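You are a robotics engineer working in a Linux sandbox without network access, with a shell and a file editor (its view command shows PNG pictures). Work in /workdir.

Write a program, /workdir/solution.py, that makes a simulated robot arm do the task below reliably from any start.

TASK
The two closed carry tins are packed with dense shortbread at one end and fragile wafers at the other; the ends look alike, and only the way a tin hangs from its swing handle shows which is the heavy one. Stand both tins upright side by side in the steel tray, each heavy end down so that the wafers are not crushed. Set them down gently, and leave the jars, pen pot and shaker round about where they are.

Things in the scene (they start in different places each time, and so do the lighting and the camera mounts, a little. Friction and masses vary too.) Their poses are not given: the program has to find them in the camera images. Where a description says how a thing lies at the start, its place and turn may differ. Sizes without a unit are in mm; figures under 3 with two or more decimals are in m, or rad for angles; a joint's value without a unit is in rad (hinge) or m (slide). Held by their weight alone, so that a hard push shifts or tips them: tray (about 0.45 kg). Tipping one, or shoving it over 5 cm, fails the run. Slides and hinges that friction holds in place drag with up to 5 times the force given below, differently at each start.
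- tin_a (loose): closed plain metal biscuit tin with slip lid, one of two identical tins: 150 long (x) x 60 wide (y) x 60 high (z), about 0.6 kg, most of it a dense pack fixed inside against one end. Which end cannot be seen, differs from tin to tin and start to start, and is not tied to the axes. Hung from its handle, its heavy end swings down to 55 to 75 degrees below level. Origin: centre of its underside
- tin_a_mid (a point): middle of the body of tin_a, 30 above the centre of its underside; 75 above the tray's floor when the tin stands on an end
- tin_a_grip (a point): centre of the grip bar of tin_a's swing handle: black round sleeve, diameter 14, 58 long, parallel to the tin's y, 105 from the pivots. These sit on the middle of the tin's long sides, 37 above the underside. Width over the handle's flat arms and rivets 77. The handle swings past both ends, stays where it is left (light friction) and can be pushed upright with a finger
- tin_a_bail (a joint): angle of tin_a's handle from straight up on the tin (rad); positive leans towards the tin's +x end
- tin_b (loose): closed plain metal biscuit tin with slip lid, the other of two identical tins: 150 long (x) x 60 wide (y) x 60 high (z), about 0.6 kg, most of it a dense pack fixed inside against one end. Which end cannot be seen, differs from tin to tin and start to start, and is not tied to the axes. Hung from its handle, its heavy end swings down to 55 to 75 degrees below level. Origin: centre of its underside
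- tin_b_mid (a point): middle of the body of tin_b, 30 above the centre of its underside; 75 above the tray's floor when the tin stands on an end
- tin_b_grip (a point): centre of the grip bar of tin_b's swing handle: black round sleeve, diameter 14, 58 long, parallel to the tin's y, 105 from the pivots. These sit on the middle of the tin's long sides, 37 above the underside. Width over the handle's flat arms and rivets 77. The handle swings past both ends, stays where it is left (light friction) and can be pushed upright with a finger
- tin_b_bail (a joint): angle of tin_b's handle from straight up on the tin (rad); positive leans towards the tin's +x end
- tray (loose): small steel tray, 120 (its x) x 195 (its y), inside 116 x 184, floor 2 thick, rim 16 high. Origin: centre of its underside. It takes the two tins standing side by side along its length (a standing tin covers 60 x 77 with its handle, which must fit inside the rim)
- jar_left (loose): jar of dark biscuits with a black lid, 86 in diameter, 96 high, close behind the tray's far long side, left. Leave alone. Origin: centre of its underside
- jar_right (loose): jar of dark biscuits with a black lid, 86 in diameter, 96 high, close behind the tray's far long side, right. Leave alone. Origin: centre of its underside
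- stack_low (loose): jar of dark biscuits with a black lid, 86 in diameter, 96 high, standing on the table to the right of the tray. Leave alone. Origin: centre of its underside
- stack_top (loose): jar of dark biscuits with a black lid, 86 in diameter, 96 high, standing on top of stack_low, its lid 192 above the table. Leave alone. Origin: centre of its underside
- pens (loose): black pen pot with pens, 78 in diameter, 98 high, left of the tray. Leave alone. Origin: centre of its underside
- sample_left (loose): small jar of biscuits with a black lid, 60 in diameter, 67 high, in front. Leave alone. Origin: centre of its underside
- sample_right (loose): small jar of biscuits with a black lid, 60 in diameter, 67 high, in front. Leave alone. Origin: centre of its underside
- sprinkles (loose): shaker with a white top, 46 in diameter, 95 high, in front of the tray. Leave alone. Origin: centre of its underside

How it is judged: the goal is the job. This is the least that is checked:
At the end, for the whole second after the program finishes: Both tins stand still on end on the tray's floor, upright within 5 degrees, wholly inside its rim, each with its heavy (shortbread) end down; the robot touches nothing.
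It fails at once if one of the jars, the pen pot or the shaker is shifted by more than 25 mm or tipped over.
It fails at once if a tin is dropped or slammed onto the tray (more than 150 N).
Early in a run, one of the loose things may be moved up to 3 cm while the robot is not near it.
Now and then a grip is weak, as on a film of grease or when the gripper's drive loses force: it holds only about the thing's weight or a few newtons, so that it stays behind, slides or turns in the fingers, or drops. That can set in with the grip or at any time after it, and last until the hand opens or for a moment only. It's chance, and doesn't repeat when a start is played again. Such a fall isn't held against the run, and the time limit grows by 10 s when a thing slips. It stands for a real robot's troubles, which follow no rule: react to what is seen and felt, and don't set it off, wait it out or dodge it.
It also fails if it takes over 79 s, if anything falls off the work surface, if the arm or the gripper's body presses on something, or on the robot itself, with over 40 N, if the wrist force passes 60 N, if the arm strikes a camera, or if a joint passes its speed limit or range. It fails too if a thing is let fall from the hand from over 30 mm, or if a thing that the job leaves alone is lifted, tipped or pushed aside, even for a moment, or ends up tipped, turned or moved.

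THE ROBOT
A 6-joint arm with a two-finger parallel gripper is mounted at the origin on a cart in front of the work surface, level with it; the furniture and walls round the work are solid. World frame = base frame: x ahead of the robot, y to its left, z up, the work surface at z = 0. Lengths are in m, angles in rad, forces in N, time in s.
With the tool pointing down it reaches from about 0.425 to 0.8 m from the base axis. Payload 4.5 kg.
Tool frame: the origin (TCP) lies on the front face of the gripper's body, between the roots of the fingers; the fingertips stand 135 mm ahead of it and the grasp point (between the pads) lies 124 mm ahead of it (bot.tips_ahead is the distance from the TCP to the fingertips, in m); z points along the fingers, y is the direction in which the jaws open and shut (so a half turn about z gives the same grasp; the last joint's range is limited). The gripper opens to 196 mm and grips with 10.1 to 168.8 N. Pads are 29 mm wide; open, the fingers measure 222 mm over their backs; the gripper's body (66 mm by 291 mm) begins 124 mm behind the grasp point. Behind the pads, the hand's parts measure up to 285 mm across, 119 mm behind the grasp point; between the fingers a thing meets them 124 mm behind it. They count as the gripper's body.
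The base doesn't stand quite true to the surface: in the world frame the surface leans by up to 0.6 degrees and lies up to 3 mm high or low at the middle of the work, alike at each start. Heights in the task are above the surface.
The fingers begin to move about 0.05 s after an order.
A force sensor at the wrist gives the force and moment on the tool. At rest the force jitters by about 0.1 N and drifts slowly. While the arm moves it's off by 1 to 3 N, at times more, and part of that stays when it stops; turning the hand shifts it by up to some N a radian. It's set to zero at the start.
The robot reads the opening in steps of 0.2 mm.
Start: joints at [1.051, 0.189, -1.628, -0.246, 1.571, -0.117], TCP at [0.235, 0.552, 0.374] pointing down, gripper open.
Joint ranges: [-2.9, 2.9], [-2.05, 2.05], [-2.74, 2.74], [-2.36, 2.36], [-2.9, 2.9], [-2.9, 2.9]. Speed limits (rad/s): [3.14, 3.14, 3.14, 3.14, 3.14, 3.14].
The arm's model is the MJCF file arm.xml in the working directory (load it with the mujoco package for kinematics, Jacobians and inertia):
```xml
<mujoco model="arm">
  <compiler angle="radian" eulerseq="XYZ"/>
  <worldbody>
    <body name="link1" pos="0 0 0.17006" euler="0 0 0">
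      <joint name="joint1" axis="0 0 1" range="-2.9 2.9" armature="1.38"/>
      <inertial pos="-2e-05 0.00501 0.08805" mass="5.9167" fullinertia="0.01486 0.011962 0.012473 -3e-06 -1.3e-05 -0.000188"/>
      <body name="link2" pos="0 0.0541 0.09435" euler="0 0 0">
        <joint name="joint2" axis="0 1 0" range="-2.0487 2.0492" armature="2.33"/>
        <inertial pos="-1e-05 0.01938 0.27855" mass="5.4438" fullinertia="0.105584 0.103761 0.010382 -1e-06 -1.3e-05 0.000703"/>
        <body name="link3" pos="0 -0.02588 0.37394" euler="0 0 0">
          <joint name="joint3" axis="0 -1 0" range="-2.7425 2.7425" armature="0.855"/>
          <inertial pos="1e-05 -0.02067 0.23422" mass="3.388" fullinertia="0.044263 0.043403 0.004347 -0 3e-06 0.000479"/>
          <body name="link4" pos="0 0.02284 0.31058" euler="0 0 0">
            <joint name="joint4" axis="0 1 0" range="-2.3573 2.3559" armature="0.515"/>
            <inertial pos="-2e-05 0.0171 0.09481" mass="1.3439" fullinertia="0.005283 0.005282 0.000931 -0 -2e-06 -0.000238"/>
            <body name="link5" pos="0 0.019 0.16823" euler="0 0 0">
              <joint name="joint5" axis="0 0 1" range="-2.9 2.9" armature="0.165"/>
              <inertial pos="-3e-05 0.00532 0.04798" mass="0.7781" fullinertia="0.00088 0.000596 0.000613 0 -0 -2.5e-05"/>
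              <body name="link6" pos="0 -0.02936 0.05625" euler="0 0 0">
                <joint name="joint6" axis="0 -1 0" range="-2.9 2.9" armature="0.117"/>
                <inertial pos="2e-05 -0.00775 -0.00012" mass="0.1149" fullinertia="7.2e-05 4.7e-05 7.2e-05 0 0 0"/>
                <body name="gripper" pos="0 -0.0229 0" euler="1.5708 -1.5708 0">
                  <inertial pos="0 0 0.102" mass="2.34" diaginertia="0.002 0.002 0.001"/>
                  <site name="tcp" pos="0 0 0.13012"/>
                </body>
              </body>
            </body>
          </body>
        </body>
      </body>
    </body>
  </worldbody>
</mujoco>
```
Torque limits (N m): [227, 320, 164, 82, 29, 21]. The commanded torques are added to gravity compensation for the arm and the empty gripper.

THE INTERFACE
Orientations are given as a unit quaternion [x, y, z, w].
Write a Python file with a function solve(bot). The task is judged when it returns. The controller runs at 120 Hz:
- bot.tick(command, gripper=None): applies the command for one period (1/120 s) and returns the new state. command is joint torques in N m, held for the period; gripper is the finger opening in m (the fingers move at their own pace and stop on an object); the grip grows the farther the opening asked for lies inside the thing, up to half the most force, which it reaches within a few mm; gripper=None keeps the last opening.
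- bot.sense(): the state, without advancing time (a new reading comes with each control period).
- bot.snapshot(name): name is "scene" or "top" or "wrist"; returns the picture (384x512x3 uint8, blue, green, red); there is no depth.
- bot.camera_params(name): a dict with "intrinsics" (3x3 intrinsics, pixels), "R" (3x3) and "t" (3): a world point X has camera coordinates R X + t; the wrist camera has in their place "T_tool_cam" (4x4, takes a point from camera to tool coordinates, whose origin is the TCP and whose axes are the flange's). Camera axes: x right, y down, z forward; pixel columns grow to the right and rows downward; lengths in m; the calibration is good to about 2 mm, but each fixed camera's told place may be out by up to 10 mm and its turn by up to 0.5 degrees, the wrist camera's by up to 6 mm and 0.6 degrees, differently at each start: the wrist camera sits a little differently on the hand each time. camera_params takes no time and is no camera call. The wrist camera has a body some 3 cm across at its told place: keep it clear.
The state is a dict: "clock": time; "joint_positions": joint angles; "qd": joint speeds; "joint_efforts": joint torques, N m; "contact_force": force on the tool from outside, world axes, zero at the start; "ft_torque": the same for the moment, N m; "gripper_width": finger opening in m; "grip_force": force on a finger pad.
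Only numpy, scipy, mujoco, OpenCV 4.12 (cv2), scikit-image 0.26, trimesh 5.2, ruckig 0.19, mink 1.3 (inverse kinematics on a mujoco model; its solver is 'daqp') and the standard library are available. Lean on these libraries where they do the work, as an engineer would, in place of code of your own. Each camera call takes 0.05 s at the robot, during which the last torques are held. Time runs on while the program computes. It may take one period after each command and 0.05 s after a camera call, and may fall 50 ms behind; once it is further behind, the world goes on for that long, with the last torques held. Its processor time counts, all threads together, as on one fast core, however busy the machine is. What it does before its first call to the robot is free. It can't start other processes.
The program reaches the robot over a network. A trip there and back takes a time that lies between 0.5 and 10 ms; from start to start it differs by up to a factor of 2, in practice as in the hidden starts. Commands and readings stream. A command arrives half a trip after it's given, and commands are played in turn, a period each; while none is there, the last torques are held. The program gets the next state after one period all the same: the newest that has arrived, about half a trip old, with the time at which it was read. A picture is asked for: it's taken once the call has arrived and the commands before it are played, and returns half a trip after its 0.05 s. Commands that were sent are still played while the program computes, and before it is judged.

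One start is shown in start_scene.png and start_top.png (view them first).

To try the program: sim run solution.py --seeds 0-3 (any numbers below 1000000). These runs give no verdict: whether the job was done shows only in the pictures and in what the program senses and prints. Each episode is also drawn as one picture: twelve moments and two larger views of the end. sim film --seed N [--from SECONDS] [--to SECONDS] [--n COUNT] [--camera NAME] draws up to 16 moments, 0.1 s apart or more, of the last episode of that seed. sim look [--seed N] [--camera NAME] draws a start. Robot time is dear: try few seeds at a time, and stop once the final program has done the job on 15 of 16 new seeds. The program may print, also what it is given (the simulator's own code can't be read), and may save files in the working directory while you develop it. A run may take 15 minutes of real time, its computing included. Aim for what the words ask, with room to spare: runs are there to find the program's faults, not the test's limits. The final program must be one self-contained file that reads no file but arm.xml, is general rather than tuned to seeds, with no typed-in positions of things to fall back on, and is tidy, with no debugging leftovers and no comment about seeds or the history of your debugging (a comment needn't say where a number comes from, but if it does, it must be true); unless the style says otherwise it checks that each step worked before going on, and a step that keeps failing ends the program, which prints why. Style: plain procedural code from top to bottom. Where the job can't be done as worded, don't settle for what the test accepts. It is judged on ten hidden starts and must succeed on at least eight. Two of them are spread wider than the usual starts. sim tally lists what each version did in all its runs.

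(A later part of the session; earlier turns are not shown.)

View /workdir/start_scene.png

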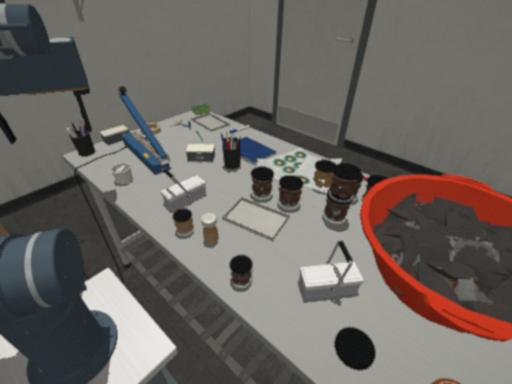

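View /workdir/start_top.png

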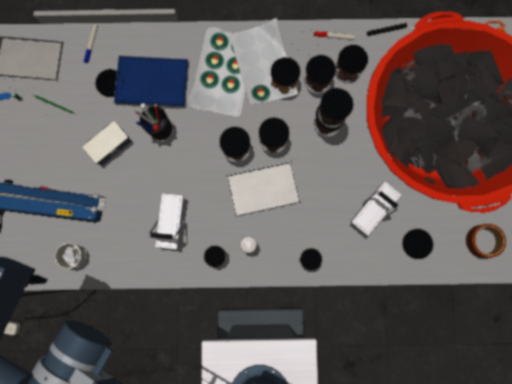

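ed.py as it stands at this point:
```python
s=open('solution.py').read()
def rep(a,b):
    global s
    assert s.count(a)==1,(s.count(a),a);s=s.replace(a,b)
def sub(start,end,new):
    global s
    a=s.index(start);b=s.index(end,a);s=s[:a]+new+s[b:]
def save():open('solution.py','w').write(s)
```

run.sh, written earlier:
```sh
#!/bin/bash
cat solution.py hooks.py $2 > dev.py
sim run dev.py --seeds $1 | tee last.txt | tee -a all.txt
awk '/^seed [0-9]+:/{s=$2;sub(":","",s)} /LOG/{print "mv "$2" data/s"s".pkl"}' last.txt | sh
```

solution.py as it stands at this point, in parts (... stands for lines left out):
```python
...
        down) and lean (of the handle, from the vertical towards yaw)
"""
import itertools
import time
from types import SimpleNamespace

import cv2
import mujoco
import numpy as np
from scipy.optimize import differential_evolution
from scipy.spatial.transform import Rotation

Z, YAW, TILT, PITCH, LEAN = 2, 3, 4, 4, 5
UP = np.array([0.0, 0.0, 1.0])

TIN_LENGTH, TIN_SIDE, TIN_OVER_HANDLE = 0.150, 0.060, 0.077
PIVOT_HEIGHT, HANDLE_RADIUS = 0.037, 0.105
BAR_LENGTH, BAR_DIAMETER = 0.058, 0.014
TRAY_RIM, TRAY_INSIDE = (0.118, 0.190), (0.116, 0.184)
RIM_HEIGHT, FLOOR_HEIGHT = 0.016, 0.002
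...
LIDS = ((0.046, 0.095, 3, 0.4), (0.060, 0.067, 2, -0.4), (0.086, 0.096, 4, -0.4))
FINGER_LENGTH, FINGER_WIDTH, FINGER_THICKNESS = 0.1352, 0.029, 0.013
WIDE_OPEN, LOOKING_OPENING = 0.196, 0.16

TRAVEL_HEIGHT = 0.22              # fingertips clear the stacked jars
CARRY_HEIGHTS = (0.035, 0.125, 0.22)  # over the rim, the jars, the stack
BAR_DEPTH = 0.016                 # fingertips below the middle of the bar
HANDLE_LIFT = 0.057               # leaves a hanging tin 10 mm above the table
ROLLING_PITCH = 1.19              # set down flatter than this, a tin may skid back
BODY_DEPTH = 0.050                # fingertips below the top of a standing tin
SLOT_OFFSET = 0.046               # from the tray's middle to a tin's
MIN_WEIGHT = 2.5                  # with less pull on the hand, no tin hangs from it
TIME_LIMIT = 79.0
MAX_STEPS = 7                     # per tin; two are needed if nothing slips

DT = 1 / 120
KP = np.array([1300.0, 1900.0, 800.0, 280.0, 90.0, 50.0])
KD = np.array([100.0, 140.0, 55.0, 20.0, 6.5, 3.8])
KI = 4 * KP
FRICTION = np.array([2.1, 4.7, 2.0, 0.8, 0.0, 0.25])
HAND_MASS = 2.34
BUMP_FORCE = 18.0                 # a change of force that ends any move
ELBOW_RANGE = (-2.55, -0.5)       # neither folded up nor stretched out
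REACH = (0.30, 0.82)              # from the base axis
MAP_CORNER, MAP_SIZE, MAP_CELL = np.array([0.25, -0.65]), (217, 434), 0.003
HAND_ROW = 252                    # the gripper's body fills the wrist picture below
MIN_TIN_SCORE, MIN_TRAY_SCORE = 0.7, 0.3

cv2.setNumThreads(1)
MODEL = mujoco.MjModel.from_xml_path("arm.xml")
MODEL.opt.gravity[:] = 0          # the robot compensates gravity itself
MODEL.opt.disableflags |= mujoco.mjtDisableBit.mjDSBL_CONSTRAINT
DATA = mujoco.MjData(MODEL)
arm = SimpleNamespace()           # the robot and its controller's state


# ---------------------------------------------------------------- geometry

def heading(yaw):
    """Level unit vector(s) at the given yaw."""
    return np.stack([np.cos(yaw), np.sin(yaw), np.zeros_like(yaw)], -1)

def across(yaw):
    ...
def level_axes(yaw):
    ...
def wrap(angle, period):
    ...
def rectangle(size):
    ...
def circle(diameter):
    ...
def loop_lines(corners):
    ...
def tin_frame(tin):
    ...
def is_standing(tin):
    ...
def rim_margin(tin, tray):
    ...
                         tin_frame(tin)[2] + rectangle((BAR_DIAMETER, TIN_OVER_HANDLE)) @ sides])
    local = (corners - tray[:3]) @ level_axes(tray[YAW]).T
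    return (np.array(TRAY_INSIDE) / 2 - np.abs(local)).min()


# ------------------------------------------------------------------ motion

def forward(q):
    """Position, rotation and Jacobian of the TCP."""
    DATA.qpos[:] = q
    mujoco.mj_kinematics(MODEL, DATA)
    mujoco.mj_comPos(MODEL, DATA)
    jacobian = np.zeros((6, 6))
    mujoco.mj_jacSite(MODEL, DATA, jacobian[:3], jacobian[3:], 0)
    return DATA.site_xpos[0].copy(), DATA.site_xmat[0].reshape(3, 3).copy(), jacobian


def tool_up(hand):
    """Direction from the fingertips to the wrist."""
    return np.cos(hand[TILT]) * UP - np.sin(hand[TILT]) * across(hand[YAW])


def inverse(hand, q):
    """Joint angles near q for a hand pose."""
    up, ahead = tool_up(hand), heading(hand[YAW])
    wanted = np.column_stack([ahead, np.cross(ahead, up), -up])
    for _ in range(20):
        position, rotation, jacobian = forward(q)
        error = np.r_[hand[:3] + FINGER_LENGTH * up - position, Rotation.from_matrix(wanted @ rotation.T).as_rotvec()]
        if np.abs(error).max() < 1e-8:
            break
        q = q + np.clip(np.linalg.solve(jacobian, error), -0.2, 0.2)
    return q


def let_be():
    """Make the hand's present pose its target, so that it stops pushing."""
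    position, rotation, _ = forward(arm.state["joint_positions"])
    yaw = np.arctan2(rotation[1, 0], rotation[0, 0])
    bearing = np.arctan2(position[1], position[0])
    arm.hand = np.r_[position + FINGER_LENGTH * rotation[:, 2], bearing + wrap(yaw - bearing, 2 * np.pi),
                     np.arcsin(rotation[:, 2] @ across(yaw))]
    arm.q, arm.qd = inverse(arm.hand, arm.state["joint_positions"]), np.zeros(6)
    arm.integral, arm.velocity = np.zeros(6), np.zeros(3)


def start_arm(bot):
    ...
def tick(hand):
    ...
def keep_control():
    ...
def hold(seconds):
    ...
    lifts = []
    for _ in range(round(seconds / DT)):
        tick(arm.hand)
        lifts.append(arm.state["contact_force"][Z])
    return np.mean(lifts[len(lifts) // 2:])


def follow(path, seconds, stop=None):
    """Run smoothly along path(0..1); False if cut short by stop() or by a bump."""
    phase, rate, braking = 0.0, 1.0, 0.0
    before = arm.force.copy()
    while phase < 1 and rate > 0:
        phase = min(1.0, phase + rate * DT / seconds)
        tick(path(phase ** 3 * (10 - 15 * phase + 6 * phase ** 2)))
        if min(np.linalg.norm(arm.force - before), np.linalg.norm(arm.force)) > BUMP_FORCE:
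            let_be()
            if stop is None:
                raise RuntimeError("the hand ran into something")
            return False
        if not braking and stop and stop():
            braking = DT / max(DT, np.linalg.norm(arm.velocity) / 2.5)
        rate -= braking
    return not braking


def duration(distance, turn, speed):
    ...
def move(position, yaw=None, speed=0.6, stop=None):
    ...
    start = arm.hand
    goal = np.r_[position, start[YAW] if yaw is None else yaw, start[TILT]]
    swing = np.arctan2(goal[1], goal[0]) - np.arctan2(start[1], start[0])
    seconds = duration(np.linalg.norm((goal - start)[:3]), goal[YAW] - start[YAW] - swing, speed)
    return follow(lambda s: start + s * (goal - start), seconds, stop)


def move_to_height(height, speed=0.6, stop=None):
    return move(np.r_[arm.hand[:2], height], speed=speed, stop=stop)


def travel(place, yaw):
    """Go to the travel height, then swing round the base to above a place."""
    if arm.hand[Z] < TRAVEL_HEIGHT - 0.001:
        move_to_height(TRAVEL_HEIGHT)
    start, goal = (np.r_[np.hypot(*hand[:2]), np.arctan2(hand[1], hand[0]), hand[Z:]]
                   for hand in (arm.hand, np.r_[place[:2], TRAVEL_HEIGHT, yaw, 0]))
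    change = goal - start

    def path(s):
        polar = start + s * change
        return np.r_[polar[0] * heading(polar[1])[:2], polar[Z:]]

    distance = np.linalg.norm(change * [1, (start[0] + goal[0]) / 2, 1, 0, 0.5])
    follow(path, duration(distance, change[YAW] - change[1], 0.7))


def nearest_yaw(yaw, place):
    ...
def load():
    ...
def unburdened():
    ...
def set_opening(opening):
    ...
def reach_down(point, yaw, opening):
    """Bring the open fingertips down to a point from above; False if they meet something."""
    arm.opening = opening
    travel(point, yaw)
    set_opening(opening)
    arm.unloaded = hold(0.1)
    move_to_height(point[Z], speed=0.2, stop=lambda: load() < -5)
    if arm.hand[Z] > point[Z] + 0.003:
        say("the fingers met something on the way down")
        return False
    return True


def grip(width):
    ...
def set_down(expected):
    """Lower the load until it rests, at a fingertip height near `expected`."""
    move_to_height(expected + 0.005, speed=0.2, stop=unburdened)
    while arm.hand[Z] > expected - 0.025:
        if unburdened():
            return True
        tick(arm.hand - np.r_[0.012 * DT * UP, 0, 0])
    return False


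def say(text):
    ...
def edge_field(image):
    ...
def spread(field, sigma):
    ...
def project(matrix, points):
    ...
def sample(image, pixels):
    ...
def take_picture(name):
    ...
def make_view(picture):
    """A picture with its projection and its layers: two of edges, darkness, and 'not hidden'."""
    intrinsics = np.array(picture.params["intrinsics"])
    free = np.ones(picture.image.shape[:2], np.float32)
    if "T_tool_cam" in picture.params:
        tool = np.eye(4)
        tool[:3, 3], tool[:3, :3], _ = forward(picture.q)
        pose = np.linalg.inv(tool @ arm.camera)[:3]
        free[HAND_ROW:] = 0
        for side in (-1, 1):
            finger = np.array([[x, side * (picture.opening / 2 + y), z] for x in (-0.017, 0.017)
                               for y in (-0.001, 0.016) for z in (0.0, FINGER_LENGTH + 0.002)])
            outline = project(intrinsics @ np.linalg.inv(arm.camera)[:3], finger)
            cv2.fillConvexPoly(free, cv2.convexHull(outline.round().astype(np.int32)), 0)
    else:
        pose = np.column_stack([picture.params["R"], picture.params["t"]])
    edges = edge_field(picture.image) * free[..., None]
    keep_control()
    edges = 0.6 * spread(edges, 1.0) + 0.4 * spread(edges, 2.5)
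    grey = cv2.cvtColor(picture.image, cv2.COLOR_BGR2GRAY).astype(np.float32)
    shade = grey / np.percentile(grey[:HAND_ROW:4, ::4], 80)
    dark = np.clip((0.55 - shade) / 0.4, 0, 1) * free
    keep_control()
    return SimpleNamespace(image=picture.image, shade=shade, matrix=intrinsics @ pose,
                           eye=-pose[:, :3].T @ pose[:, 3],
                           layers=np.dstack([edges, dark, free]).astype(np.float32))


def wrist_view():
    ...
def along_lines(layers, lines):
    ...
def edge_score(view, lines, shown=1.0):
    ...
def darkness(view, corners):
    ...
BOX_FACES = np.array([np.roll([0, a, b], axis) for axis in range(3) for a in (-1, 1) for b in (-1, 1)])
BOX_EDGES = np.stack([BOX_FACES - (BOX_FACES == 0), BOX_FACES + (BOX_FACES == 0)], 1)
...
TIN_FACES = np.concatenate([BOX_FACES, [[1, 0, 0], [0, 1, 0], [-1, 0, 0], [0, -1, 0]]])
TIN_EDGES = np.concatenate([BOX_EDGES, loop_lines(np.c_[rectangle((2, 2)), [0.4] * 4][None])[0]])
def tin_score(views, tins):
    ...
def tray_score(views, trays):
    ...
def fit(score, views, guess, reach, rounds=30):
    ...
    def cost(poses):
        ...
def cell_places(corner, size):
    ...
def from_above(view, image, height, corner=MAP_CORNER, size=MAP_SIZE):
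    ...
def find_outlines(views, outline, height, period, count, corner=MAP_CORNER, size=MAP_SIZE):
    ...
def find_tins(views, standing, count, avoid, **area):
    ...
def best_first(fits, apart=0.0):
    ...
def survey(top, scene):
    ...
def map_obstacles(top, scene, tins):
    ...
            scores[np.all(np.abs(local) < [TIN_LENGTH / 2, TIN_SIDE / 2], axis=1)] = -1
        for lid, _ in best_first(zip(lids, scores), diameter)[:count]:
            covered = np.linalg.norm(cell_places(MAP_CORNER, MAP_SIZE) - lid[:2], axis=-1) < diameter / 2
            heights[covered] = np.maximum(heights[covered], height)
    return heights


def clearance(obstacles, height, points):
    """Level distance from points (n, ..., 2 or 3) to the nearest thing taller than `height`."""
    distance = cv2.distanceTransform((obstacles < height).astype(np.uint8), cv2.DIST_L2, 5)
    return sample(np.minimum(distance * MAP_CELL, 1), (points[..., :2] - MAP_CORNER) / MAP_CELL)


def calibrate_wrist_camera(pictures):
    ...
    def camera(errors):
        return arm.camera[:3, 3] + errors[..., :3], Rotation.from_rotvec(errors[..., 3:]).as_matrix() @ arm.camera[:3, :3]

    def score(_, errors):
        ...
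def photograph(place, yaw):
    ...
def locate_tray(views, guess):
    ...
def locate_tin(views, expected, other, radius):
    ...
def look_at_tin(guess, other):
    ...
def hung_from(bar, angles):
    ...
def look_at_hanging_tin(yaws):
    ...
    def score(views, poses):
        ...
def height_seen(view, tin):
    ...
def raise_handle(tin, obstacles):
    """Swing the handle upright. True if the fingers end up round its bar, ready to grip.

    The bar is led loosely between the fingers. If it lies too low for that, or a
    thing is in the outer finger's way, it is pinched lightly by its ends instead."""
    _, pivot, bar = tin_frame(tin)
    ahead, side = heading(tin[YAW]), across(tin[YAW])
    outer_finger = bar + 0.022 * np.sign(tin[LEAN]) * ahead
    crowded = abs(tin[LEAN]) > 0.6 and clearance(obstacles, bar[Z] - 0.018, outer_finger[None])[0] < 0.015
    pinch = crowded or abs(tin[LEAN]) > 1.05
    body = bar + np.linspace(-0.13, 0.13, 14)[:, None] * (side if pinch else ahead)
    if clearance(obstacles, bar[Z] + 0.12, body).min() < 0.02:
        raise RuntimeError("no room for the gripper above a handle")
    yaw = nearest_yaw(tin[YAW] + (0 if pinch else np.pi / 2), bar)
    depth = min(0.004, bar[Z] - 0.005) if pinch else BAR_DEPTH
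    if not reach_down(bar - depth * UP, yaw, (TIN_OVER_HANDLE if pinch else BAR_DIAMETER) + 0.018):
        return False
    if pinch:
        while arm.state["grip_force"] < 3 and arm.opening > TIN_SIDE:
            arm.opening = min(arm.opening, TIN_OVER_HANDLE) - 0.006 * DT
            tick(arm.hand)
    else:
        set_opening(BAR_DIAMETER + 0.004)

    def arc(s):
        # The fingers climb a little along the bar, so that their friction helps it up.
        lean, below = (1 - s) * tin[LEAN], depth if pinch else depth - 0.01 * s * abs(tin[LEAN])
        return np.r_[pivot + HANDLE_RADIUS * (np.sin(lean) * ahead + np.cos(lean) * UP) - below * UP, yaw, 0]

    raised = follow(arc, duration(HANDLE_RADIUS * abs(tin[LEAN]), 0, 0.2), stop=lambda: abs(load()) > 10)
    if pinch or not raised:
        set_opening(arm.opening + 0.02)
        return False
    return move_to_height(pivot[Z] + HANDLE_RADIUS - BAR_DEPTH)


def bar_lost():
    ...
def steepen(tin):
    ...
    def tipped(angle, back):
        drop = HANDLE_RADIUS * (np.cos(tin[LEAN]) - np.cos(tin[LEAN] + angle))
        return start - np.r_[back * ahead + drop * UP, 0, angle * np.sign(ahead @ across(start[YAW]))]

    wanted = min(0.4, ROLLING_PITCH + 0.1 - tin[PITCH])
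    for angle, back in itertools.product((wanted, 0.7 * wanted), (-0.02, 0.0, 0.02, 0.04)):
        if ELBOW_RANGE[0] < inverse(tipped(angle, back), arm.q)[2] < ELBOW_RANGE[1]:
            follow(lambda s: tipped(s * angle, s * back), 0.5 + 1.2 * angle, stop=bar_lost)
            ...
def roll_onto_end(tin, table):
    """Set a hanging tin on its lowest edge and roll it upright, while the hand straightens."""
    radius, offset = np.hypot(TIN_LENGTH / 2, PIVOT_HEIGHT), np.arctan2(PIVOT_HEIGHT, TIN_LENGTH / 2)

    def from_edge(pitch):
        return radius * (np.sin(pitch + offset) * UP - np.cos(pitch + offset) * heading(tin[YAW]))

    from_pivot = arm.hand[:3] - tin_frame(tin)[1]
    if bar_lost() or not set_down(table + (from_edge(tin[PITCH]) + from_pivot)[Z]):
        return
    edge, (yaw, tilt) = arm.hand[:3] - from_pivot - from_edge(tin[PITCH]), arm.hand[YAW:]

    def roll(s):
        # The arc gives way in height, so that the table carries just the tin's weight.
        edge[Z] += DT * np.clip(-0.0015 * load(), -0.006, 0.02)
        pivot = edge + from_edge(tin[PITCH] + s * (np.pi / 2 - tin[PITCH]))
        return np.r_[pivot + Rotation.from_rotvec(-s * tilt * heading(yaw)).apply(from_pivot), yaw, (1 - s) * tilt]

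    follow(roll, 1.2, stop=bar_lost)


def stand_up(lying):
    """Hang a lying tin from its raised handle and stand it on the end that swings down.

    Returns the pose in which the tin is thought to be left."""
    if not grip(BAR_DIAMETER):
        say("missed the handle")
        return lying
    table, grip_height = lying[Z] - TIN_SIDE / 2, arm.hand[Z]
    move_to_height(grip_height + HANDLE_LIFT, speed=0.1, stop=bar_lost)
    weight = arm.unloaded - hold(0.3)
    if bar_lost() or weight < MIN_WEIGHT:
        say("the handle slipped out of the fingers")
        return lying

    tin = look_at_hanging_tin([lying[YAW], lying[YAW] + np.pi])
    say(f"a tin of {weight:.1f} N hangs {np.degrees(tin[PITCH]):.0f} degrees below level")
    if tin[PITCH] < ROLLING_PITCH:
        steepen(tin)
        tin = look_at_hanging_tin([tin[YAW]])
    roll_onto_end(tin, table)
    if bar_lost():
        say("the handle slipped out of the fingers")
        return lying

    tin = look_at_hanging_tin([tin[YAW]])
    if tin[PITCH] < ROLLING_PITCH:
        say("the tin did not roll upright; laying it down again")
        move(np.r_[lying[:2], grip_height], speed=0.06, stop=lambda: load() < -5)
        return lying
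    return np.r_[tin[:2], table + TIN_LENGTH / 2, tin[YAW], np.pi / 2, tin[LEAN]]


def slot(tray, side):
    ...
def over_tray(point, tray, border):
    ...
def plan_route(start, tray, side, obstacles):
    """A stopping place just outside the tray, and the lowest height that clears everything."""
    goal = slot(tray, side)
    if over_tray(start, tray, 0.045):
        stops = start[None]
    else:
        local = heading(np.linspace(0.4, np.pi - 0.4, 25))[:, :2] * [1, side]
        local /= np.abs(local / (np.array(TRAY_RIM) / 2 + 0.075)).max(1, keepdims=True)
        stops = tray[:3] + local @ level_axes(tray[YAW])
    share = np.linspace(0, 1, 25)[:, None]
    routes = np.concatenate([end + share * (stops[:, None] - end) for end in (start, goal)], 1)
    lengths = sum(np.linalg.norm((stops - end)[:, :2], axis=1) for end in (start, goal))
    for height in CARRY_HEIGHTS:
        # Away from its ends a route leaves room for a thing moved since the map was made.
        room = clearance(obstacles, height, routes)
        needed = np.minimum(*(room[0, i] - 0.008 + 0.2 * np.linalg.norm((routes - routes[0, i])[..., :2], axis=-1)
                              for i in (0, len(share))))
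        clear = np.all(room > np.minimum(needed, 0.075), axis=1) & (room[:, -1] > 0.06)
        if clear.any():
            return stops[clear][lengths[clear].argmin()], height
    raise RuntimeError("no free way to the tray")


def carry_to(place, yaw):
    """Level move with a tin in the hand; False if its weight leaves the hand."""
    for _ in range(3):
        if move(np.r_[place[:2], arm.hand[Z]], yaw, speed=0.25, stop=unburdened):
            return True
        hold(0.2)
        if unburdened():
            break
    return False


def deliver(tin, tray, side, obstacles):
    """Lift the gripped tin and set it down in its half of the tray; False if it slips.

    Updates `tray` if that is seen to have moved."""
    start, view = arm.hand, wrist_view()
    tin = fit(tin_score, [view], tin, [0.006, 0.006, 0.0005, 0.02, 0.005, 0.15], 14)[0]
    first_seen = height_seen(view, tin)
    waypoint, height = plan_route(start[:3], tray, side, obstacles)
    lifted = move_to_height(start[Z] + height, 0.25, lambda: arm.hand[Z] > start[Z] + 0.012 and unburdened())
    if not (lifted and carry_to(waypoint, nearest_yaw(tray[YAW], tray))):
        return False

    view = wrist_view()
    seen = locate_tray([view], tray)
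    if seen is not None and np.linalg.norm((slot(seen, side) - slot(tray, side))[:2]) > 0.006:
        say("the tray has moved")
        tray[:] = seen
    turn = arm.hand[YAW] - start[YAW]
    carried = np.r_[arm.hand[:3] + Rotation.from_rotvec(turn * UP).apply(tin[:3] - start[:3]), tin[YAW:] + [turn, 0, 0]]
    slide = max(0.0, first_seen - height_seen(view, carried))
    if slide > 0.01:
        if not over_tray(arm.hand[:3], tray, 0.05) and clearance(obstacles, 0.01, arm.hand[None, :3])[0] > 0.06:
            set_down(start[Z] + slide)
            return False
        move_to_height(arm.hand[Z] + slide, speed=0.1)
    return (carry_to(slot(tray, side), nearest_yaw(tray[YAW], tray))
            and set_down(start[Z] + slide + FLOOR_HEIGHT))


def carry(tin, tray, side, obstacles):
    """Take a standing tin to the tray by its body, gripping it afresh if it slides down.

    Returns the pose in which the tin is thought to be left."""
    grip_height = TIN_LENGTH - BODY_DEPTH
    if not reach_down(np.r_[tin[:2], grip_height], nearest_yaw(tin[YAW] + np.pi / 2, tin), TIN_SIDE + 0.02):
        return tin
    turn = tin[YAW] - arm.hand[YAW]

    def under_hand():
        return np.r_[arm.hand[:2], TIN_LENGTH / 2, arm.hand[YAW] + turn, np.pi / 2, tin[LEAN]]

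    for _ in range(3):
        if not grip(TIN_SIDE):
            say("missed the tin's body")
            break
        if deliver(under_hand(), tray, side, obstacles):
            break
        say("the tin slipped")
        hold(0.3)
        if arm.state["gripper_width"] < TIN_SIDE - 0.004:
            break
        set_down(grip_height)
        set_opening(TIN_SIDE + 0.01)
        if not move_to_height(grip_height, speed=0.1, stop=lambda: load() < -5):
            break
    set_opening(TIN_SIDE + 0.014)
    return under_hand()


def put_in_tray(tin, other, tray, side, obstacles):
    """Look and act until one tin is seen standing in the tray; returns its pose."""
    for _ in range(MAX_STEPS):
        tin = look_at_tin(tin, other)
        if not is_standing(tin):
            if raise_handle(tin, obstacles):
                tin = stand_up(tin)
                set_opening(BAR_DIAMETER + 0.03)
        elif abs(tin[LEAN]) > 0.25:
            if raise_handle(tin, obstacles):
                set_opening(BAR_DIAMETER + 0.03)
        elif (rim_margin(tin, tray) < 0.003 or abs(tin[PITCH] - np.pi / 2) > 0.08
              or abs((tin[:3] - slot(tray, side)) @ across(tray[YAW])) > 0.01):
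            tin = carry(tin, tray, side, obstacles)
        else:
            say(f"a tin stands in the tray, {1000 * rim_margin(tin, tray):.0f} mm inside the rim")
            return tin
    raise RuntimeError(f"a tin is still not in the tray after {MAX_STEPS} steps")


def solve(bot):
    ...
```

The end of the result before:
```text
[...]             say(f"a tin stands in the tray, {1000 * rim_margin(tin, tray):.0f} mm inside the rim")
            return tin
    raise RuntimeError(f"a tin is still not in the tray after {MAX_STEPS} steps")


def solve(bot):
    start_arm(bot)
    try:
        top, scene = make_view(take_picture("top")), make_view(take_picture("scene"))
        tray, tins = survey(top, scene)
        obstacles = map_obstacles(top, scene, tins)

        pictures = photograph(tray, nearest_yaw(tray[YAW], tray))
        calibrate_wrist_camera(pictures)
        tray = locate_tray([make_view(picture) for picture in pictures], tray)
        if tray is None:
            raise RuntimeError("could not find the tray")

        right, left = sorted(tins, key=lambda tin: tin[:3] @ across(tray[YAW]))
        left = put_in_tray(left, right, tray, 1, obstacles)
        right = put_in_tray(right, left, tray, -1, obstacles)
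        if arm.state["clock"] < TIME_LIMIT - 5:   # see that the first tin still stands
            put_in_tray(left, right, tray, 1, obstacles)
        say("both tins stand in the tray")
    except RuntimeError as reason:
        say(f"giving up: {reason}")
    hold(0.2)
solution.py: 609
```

```bash
cd /workdir; cp solution.py data/before_libs.py; python - <<'E'
from ed import *
rep("import mujoco\nimport numpy as np\n","import mink\nimport mujoco\nimport numpy as np\nimport ruckig\n")
rep("DATA = mujoco.MjData(MODEL)\n",'DATA = mujoco.MjData(MODEL)\nCHAIN = mink.Configuration(MODEL)\nTCP_TASK = mink.FrameTask("tcp", "site", position_cost=1.0, orientation_cost=1.0)\n')
sub("def forward","def tool_up",'''def forward(q):
    """Position and rotation of the TCP."""
    CHAIN.update(q)
    tcp = CHAIN.get_transform_frame_to_world("tcp", "site")
    return tcp.translation(), tcp.rotation().as_matrix()


''')
sub("    wanted = np.column_stack","def let_be",'''    rotation = mink.SO3.from_matrix(np.column_stack([ahead, np.cross(ahead, up), -up]))
    TCP_TASK.set_target(mink.SE3.from_rotation_and_translation(rotation, hand[:3] + FINGER_LENGTH * up))
    CHAIN.update(q)
    for _ in range(20):
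        step = mink.solve_ik(CHAIN, [TCP_TASK], 1.0, "daqp", limits=[])
        CHAIN.integrate_inplace(np.clip(step, -0.2, 0.2), 1.0)
        if np.abs(step).max() < 1e-4:
            break
    return CHAIN.q


''')
rep("position, rotation, _ = forward(arm","position, rotation = forward(arm")
rep("tool[:3, :3], _ = forward","tool[:3, :3] = forward")
sub("def follow","def move_to_height",'''def follow(path, length, speed, turn=0.0, stop=None):
    """Run smoothly along path(0..1); False if cut short by stop() or by a bump.

    The path is `length` long and turns the last joint by `turn`."""
    limits = np.minimum(np.array([speed, 1.2, 8.0]) / max(length, 0.002),
                        np.array([1.8, 5.0, 30.0]) / max(abs(turn), 0.002))
    planner, now, following = ruckig.Ruckig(1, DT), ruckig.InputParameter(1), ruckig.OutputParameter(1)
    now.current_position, now.target_position = [0.0], [1.0]
    now.max_velocity, now.max_acceleration, now.max_jerk = limits[:, None].tolist()
    before, braking, result = arm.force.copy(), False, ruckig.Result.Working
    while result == ruckig.Result.Working:
        result = planner.update(now, following)
        following.pass_to_input(now)
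        tick(path(now.current_position[0]))
        if min(np.linalg.norm(arm.force - before), np.linalg.norm(arm.force)) > BUMP_FORCE:
            let_be()
            if stop is None:
                raise RuntimeError("the hand ran into something")
            return False
        if stop and not braking and stop():
            braking, now.control_interface = True, ruckig.ControlInterface.Velocity
            now.max_acceleration, now.max_jerk = [2 * limits[1]], [10 * limits[2]]
    return not braking


def move(position, yaw=None, speed=0.6, stop=None):
    """Straight move of the fingertips."""
    start = arm.hand
    change = np.r_[position, start[YAW] if yaw is None else yaw, start[TILT]] - start
    swing = np.arctan2(position[1], position[0]) - np.arctan2(start[1], start[0])
    return follow(lambda s: start + s * change, np.linalg.norm(change[:3]), speed, change[YAW] - swing, stop)


''')
rep("follow(path, duration(distance, change[YAW] - change[1], 0.7))","follow(path, distance, 0.6, change[YAW] - change[1])")
rep("follow(arc, duration(HANDLE_RADIUS * abs(tin[LEAN]), 0, 0.2),","follow(arc, HANDLE_RADIUS * abs(tin[LEAN]), 0.12,")
rep("0.5 + 1.2 * angle, stop","0.3 * angle + abs(back), 0.15, stop")
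rep("follow(roll, 1.2, stop","follow(roll, 0.04, 0.04, stop")
rep("HANDLE_LIFT, speed=0.1","HANDLE_LIFT, speed=0.05")
rep("point[Z], speed=0.2","point[Z], speed=0.15")
rep("    move_to_height(expected + 0.005, speed=0.2, stop=unburdened)\n","    if arm.hand[Z] > expected + 0.06:\n        move_to_height(expected + 0.035, speed=0.2, stop=unburdened)\n    move_to_height(expected + 0.005, speed=0.06, stop=unburdened)\n")
rep("yaw, speed=0.25, stop=unburdened","yaw, speed=0.18, stop=unburdened")
rep("grip_height], speed=0.06","grip_height], speed=0.04")
sub("    outer_finger = ","    pinch = crowded",'''    fingers = bar + np.array([0.022 * np.sign(tin[LEAN]) * ahead, 0.054 * side, -0.054 * side])
    outer_room, *end_rooms = clearance(obstacles, bar[Z] - BAR_DEPTH - 0.005, fingers)
    crowded = abs(tin[LEAN]) > 0.6 and outer_room < min(0.015, *end_rooms)
''')
sub("    for height in CARRY_HEIGHTS","        if clear.any",'''    for height in CARRY_HEIGHTS:
        # Away from its ends a route leaves room for a thing moved since the map was made.
        room = clearance(obstacles, height, routes)
        needed = np.minimum(*(room[0, i] - 0.008 + 0.2 * np.linalg.norm((routes - routes[0, i])[..., :2], axis=-1)
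                              for i in (0, len(share))))
        clear = np.all(room > np.minimum(needed, 0.075), axis=1) & (room[:, -1] > 0.052)
''')
sub("    waypoint, height = plan_route","def carry(",'''    waypoint, height = plan_route(start[:3], tray, side, obstacles)

    def slide_seen(view):
        turn = arm.hand[YAW] - start[YAW]
        middle = arm.hand[:3] + Rotation.from_rotvec(turn * UP).apply(tin[:3] - start[:3])
        return max(0.0, first_seen - height_seen(view, np.r_[middle, tin[YAW:] + [turn, 0, 0]]))

    if not move_to_height(start[Z] + height, 0.2, lambda: arm.hand[Z] > start[Z] + 0.012 and unburdened()):
        return False
    slide = slide_seen(wrist_view())
    if slide > MAX_SLIDE:
        set_down(start[Z] + slide)
        return False
    if not carry_to(waypoint, nearest_yaw(tray[YAW], tray)):
        return False

    view = wrist_view()
    seen, slide = locate_tray([view], tray), slide_seen(view)
    if seen is not None and np.linalg.norm((slot(seen, side) - slot(tray, side))[:2]) > 0.006:
        say("the tray has moved")
        tray[:] = seen
    if slide > MAX_SLIDE:
        if not over_tray(arm.hand[:3], tray, 0.05) and clearance(obstacles, 0.01, arm.hand[None, :3])[0] > 0.06:
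            set_down(start[Z] + slide)
            return False
        move_to_height(arm.hand[Z] + slide, speed=0.1)
    return (carry_to(slot(tray, side), nearest_yaw(tray[YAW], tray))
            and set_down(start[Z] + slide + FLOOR_HEIGHT))


''')
rep("SLOT_OFFSET = ","MAX_SLIDE = 0.011                 # a tin seen lower than this in the fingers has slipped\nSLOT_OFFSET = ")
rep('''def clearance(''','''def with_tin(obstacles, tin):
    """A copy of the obstacle map with a tin drawn in."""
    ends = tin[:3] + np.outer([-0.5, 0.5], TIN_LENGTH * tin_frame(tin)[0][0])
    cells = ((ends[:, :2] - MAP_CORNER) / MAP_CELL).round().astype(int).tolist()
    drawn = cv2.line(np.zeros_like(obstacles), *cells, tin_frame(tin)[1][Z] + HANDLE_RADIUS, round(TIN_SIDE / MAP_CELL))
    return np.maximum(obstacles, drawn)


def clearance(''')
rep('''returns its pose."""
''','''returns its pose."""
    obstacles = with_tin(obstacles, other)
''')
rep('''        return arm.camera[:3, 3] + errors[..., :3], Rotation.from_rotvec(errors[..., 3:]).as_matrix() @ arm.camera[:3, :3]''','''        turn = Rotation.from_rotvec(errors[..., 3:]).as_matrix()
        return arm.camera[:3, 3] + errors[..., :3], turn @ arm.camera[:3, :3]''')
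save()
E
(cat inject.py; echo "_arm_fault('stand_up',1,0.9,.4,.016);_arm_fault('carry_to',3,.3,.07,.0605)") > i3.py
./run.sh 4 i3.py; python show.py 4 0 48
```

View /workdir/m2.png

```text
seed 4: ran (74.39 s, 2.26 s of it while the program computed)
  peaks (forces smoothed over 0.04 s; joint_speed as a share of its limit): {'wrist_N': 12.47, 'joint_speed': 0.43}
  printed:
       [4.0-4.2] locate_tray [ 0.6368 -0.0037 -0.0017 -0.3317] 
       [6.5-7.2] locate_tin (array([ 0.5034,  0.2846,  0.0306,  1.1113, -0.0253,  0.6615]), np.float64(1.2171816874255217)) 
       INJECT stand_up 11.52
     12.4 s: the handle slipped out of the fingers
       [15.2-15.8] locate_tin (array([ 0.4887,  0.2536,  0.0294,  1.1102, -0.0083, -0.3868]), np.float64(1.1386006778681754)) 
       [20.8-21.1] look_at_hanging_tin [0.4855 0.2474 0.0892 1.0943 0.9169 0.0131] 
     21.1 s: a tin of 5.8 N hangs 53 degrees below level
       [22.3-22.6] look_at_hanging_tin [0.48   0.2357 0.0901 1.1073 1.2868 0.3799] 
       [22.6-23.4] set_down True dz -0.0008
       [24.5-24.8] look_at_hanging_tin [0.4887 0.2529 0.0749 1.0985 1.5985 0.0348] 
       [27.7-28.4] locate_tin (array([0.4897, 0.2538, 0.0734, 1.1054, 1.5852, 0.0195]), np.float64(0.9193078970471442)) 
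       [30.7-30.7] height_seen 4.163336342344337e-17 
       [30.7-30.7] plan_route (array([ 0.5542,  0.1679, -0.0017]), 0.035) 
       [31.4-31.4] height_seen 4.163336342344337e-17 
       [32.4-32.5] locate_tray [ 0.6372 -0.0043 -0.0017 -0.3272] 
       [32.5-32.5] height_seen -0.0009999999999999593 
       [33.7-34.7] set_down True dz -0.0002
       [37.8-38.5] locate_tin (array([0.6521, 0.0388, 0.0768, 1.2481, 1.5687, 0.0349]), np.float64(0.9174791399386011)) 
     38.5 s: a tin stands in the tray, 16 mm inside the rim
       [41.2-41.8] locate_tin (array([ 0.4275, -0.2947,  0.0317,  1.4838, -0.0014,  0.4065]), np.float64(1.1008490479579747)) 
       [46.6-47.0] look_at_hanging_tin [ 0.4267 -0.3021  0.0923  1.4662  1.0554  0.0119] 
     47.0 s: a tin of 6.3 N hangs 60 degrees below level
       [47.9-48.1] look_at_hanging_tin [ 0.4267 -0.3026  0.0931  1.4707  1.2787  0.2395] 
       [48.1-49.0] set_down True dz -0.0018
       [50.1-50.4] look_at_hanging_tin [ 0.429  -0.2829  0.0752  1.4729  1.6028  0.0341] 
       [53.3-53.9] locate_tin (array([ 0.4294, -0.2832,  0.0746,  1.4805,  1.5859,  0.0208]), np.float64(0.9032695993745838)) 
       [56.3-56.3] height_seen -0.00199999999999996 
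       [56.3-56.3] plan_route (array([ 0.533 , -0.1478, -0.0017]), 0.035) 
       [56.9-56.9] height_seen -0.00199999999999996 
       INJECT carry_to 57.22
       [58.7-58.8] locate_tray [ 0.6363 -0.0024  0.0003 -0.3365] 
       [58.8-58.8] height_seen -0.021999999999999978 
       [58.8-59.4] set_down True dz 0.0016
     59.4 s: the tin slipped
       [59.7-59.8] set_down True dz 0.0213
       [60.9-60.9] height_seen 4.163336342344337e-17 
       [60.9-60.9] plan_route (array([ 0.533 , -0.1478, -0.0017]), 0.035) 
       [61.5-61.5] height_seen -0.0009999999999999593 
       [61.9-62.0] locate_tray [ 0.6364 -0.0026  0.0006 -0.3367] 
       [62.0-62.0] height_seen -0.0009999999999999593 
       [63.0-64.3] set_down True dz -0.0025
       [67.3-67.9] locate_tin (array([ 0.6238, -0.0473,  0.0767,  1.234 ,  1.5763,  0.0276]), np.float64(0.898307613676274)) 
     67.9 s: a tin stands in the tray, 16 mm inside the rim
       [69.7-70.3] locate_tin (array([0.6513, 0.0387, 0.0777, 1.2359, 1.5651, 0.037 ]), np.float64(0.9353123524666506)) 
     70.3 s: a tin stands in the tray, 17 mm inside the rim
     70.3 s: both tins stand in the tray
    LOG data/r_25605e.pkl
seed 4 drawn, picture: /workdir/pics/film_20_4.png
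1 run
```

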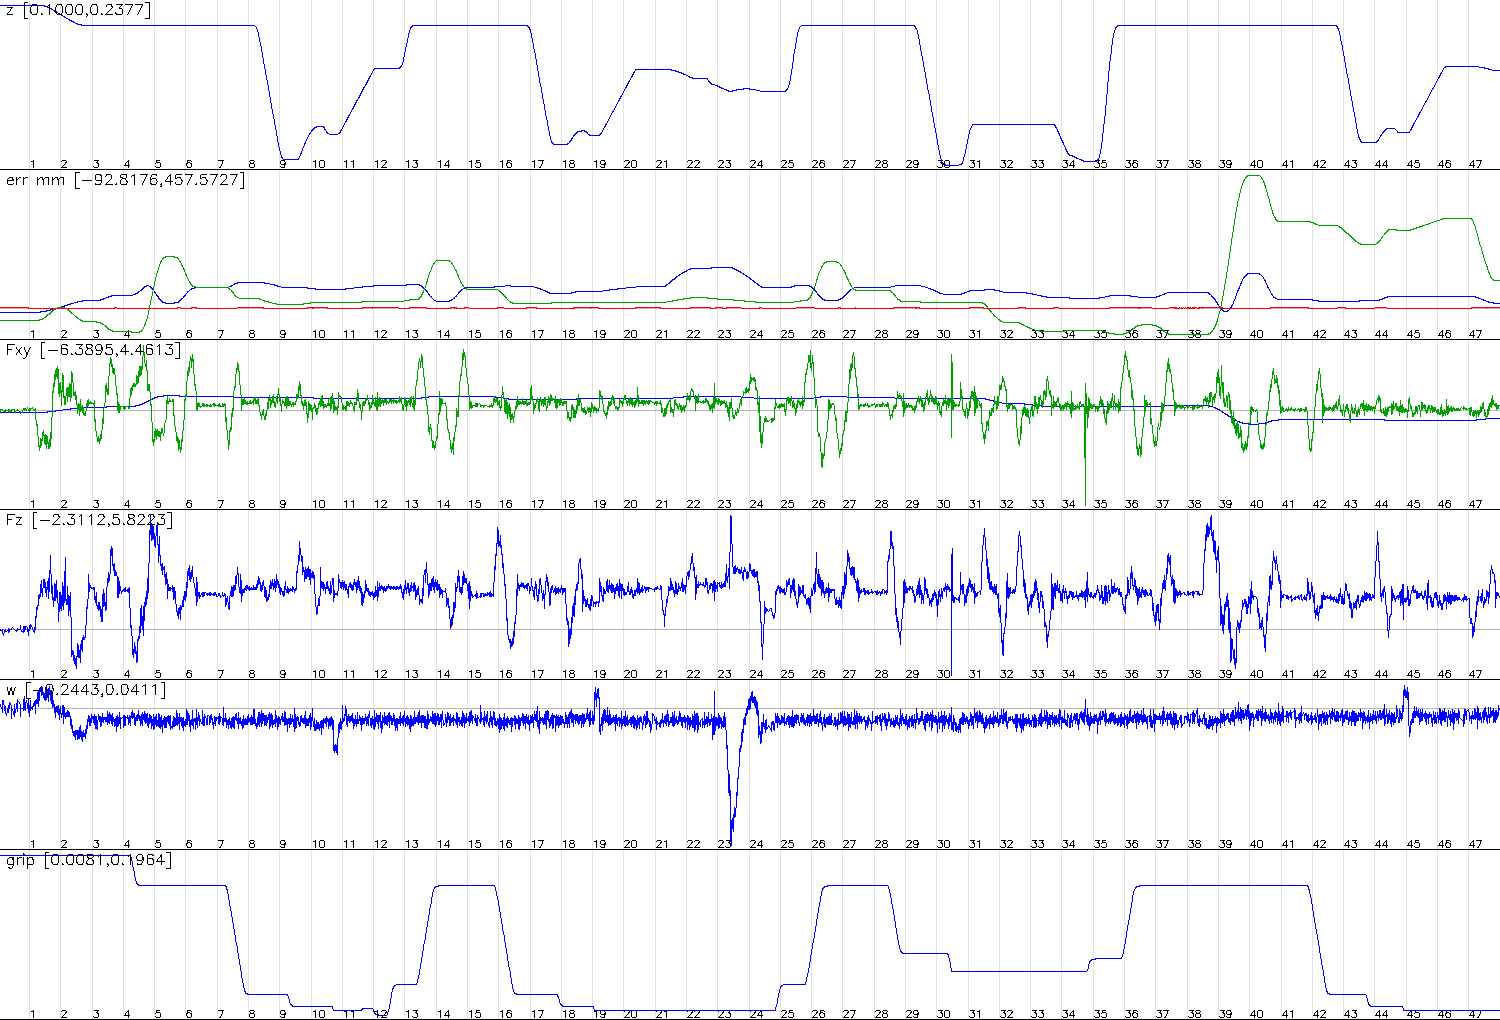

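```bash
cd /workdir; sed -i "s/L=D\['L'\];/L=np.delete(D['L'],5,1);/" show.py; python show.py 4 15 66; python - <<'E'
from ed import *
rep("[speed, 1.2, 8.0]","[speed, 1.5, 14.0]");rep("[1.8, 5.0, 30.0]","[2.0, 6.0, 40.0]")
save()
E
sim run solution.py --seeds 100-103
```

View /workdir/m2.png

```text
seed 100: ran (57.53 s, 1.93 s of it while the program computed)
  peaks (forces smoothed over 0.04 s; joint_speed as a share of its limit): {'wrist_N': 10.17, 'joint_speed': 0.65}
  printed:
     11.3 s: a tin of 5.8 N hangs 51 degrees below level
     27.5 s: a tin stands in the tray, 15 mm inside the rim
     35.4 s: a tin of 6.1 N hangs 54 degrees below level
     53.8 s: a tin stands in the tray, 16 mm inside the rim
     56.0 s: a tin stands in the tray, 15 mm inside the rim
     56.0 s: both tins stand in the tray
seed 101: ran (54.08 s, 1.97 s of it while the program computed)
  peaks (forces smoothed over 0.04 s; joint_speed as a share of its limit): {'wrist_N': 10.34, 'joint_speed': 0.55}
  printed:
     12.0 s: a tin of 6.8 N hangs 59 degrees below level
     28.0 s: a tin stands in the tray, 18 mm inside the rim
     35.7 s: a tin of 6.2 N hangs 74 degrees below level
     50.4 s: a tin stands in the tray, 15 mm inside the rim
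     52.6 s: a tin stands in the tray, 17 mm inside the rim
     52.6 s: both tins stand in the tray
seed 102: ran (54.53 s, 1.76 s of it while the program computed)
  peaks (forces smoothed over 0.04 s; joint_speed as a share of its limit): {'wrist_N': 9.4, 'joint_speed': 0.64}
  printed:
     12.0 s: a tin of 6.3 N hangs 66 degrees below level
     27.3 s: a tin stands in the tray, 17 mm inside the rim
     35.1 s: a tin of 5.4 N hangs 61 degrees below level
     50.9 s: a tin stands in the tray, 15 mm inside the rim
     53.0 s: a tin stands in the tray, 17 mm inside the rim
     53.0 s: both tins stand in the tray
seed 103: ran (54.62 s, 2.08 s of it while the program computed)
  peaks (forces smoothed over 0.04 s; joint_speed as a share of its limit): {'wrist_N': 9.83, 'joint_speed': 0.65}
  printed:
     12.4 s: a tin of 5.1 N hangs 75 degrees below level
     28.4 s: a tin stands in the tray, 16 mm inside the rim
     36.2 s: a tin of 6.4 N hangs 72 degrees below level
     50.9 s: a tin stands in the tray, 15 mm inside the rim
     53.1 s: a tin stands in the tray, 16 mm inside the rim
     53.1 s: both tins stand in the tray
seed 100 drawn, picture: /workdir/pics/film_24_100.png
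seed 101 drawn, picture: /workdir/pics/film_24_101.png
seed 102 drawn, picture: /workdir/pics/film_24_102.png
seed 103 drawn, picture: /workdir/pics/film_24_103.png
4 run
```

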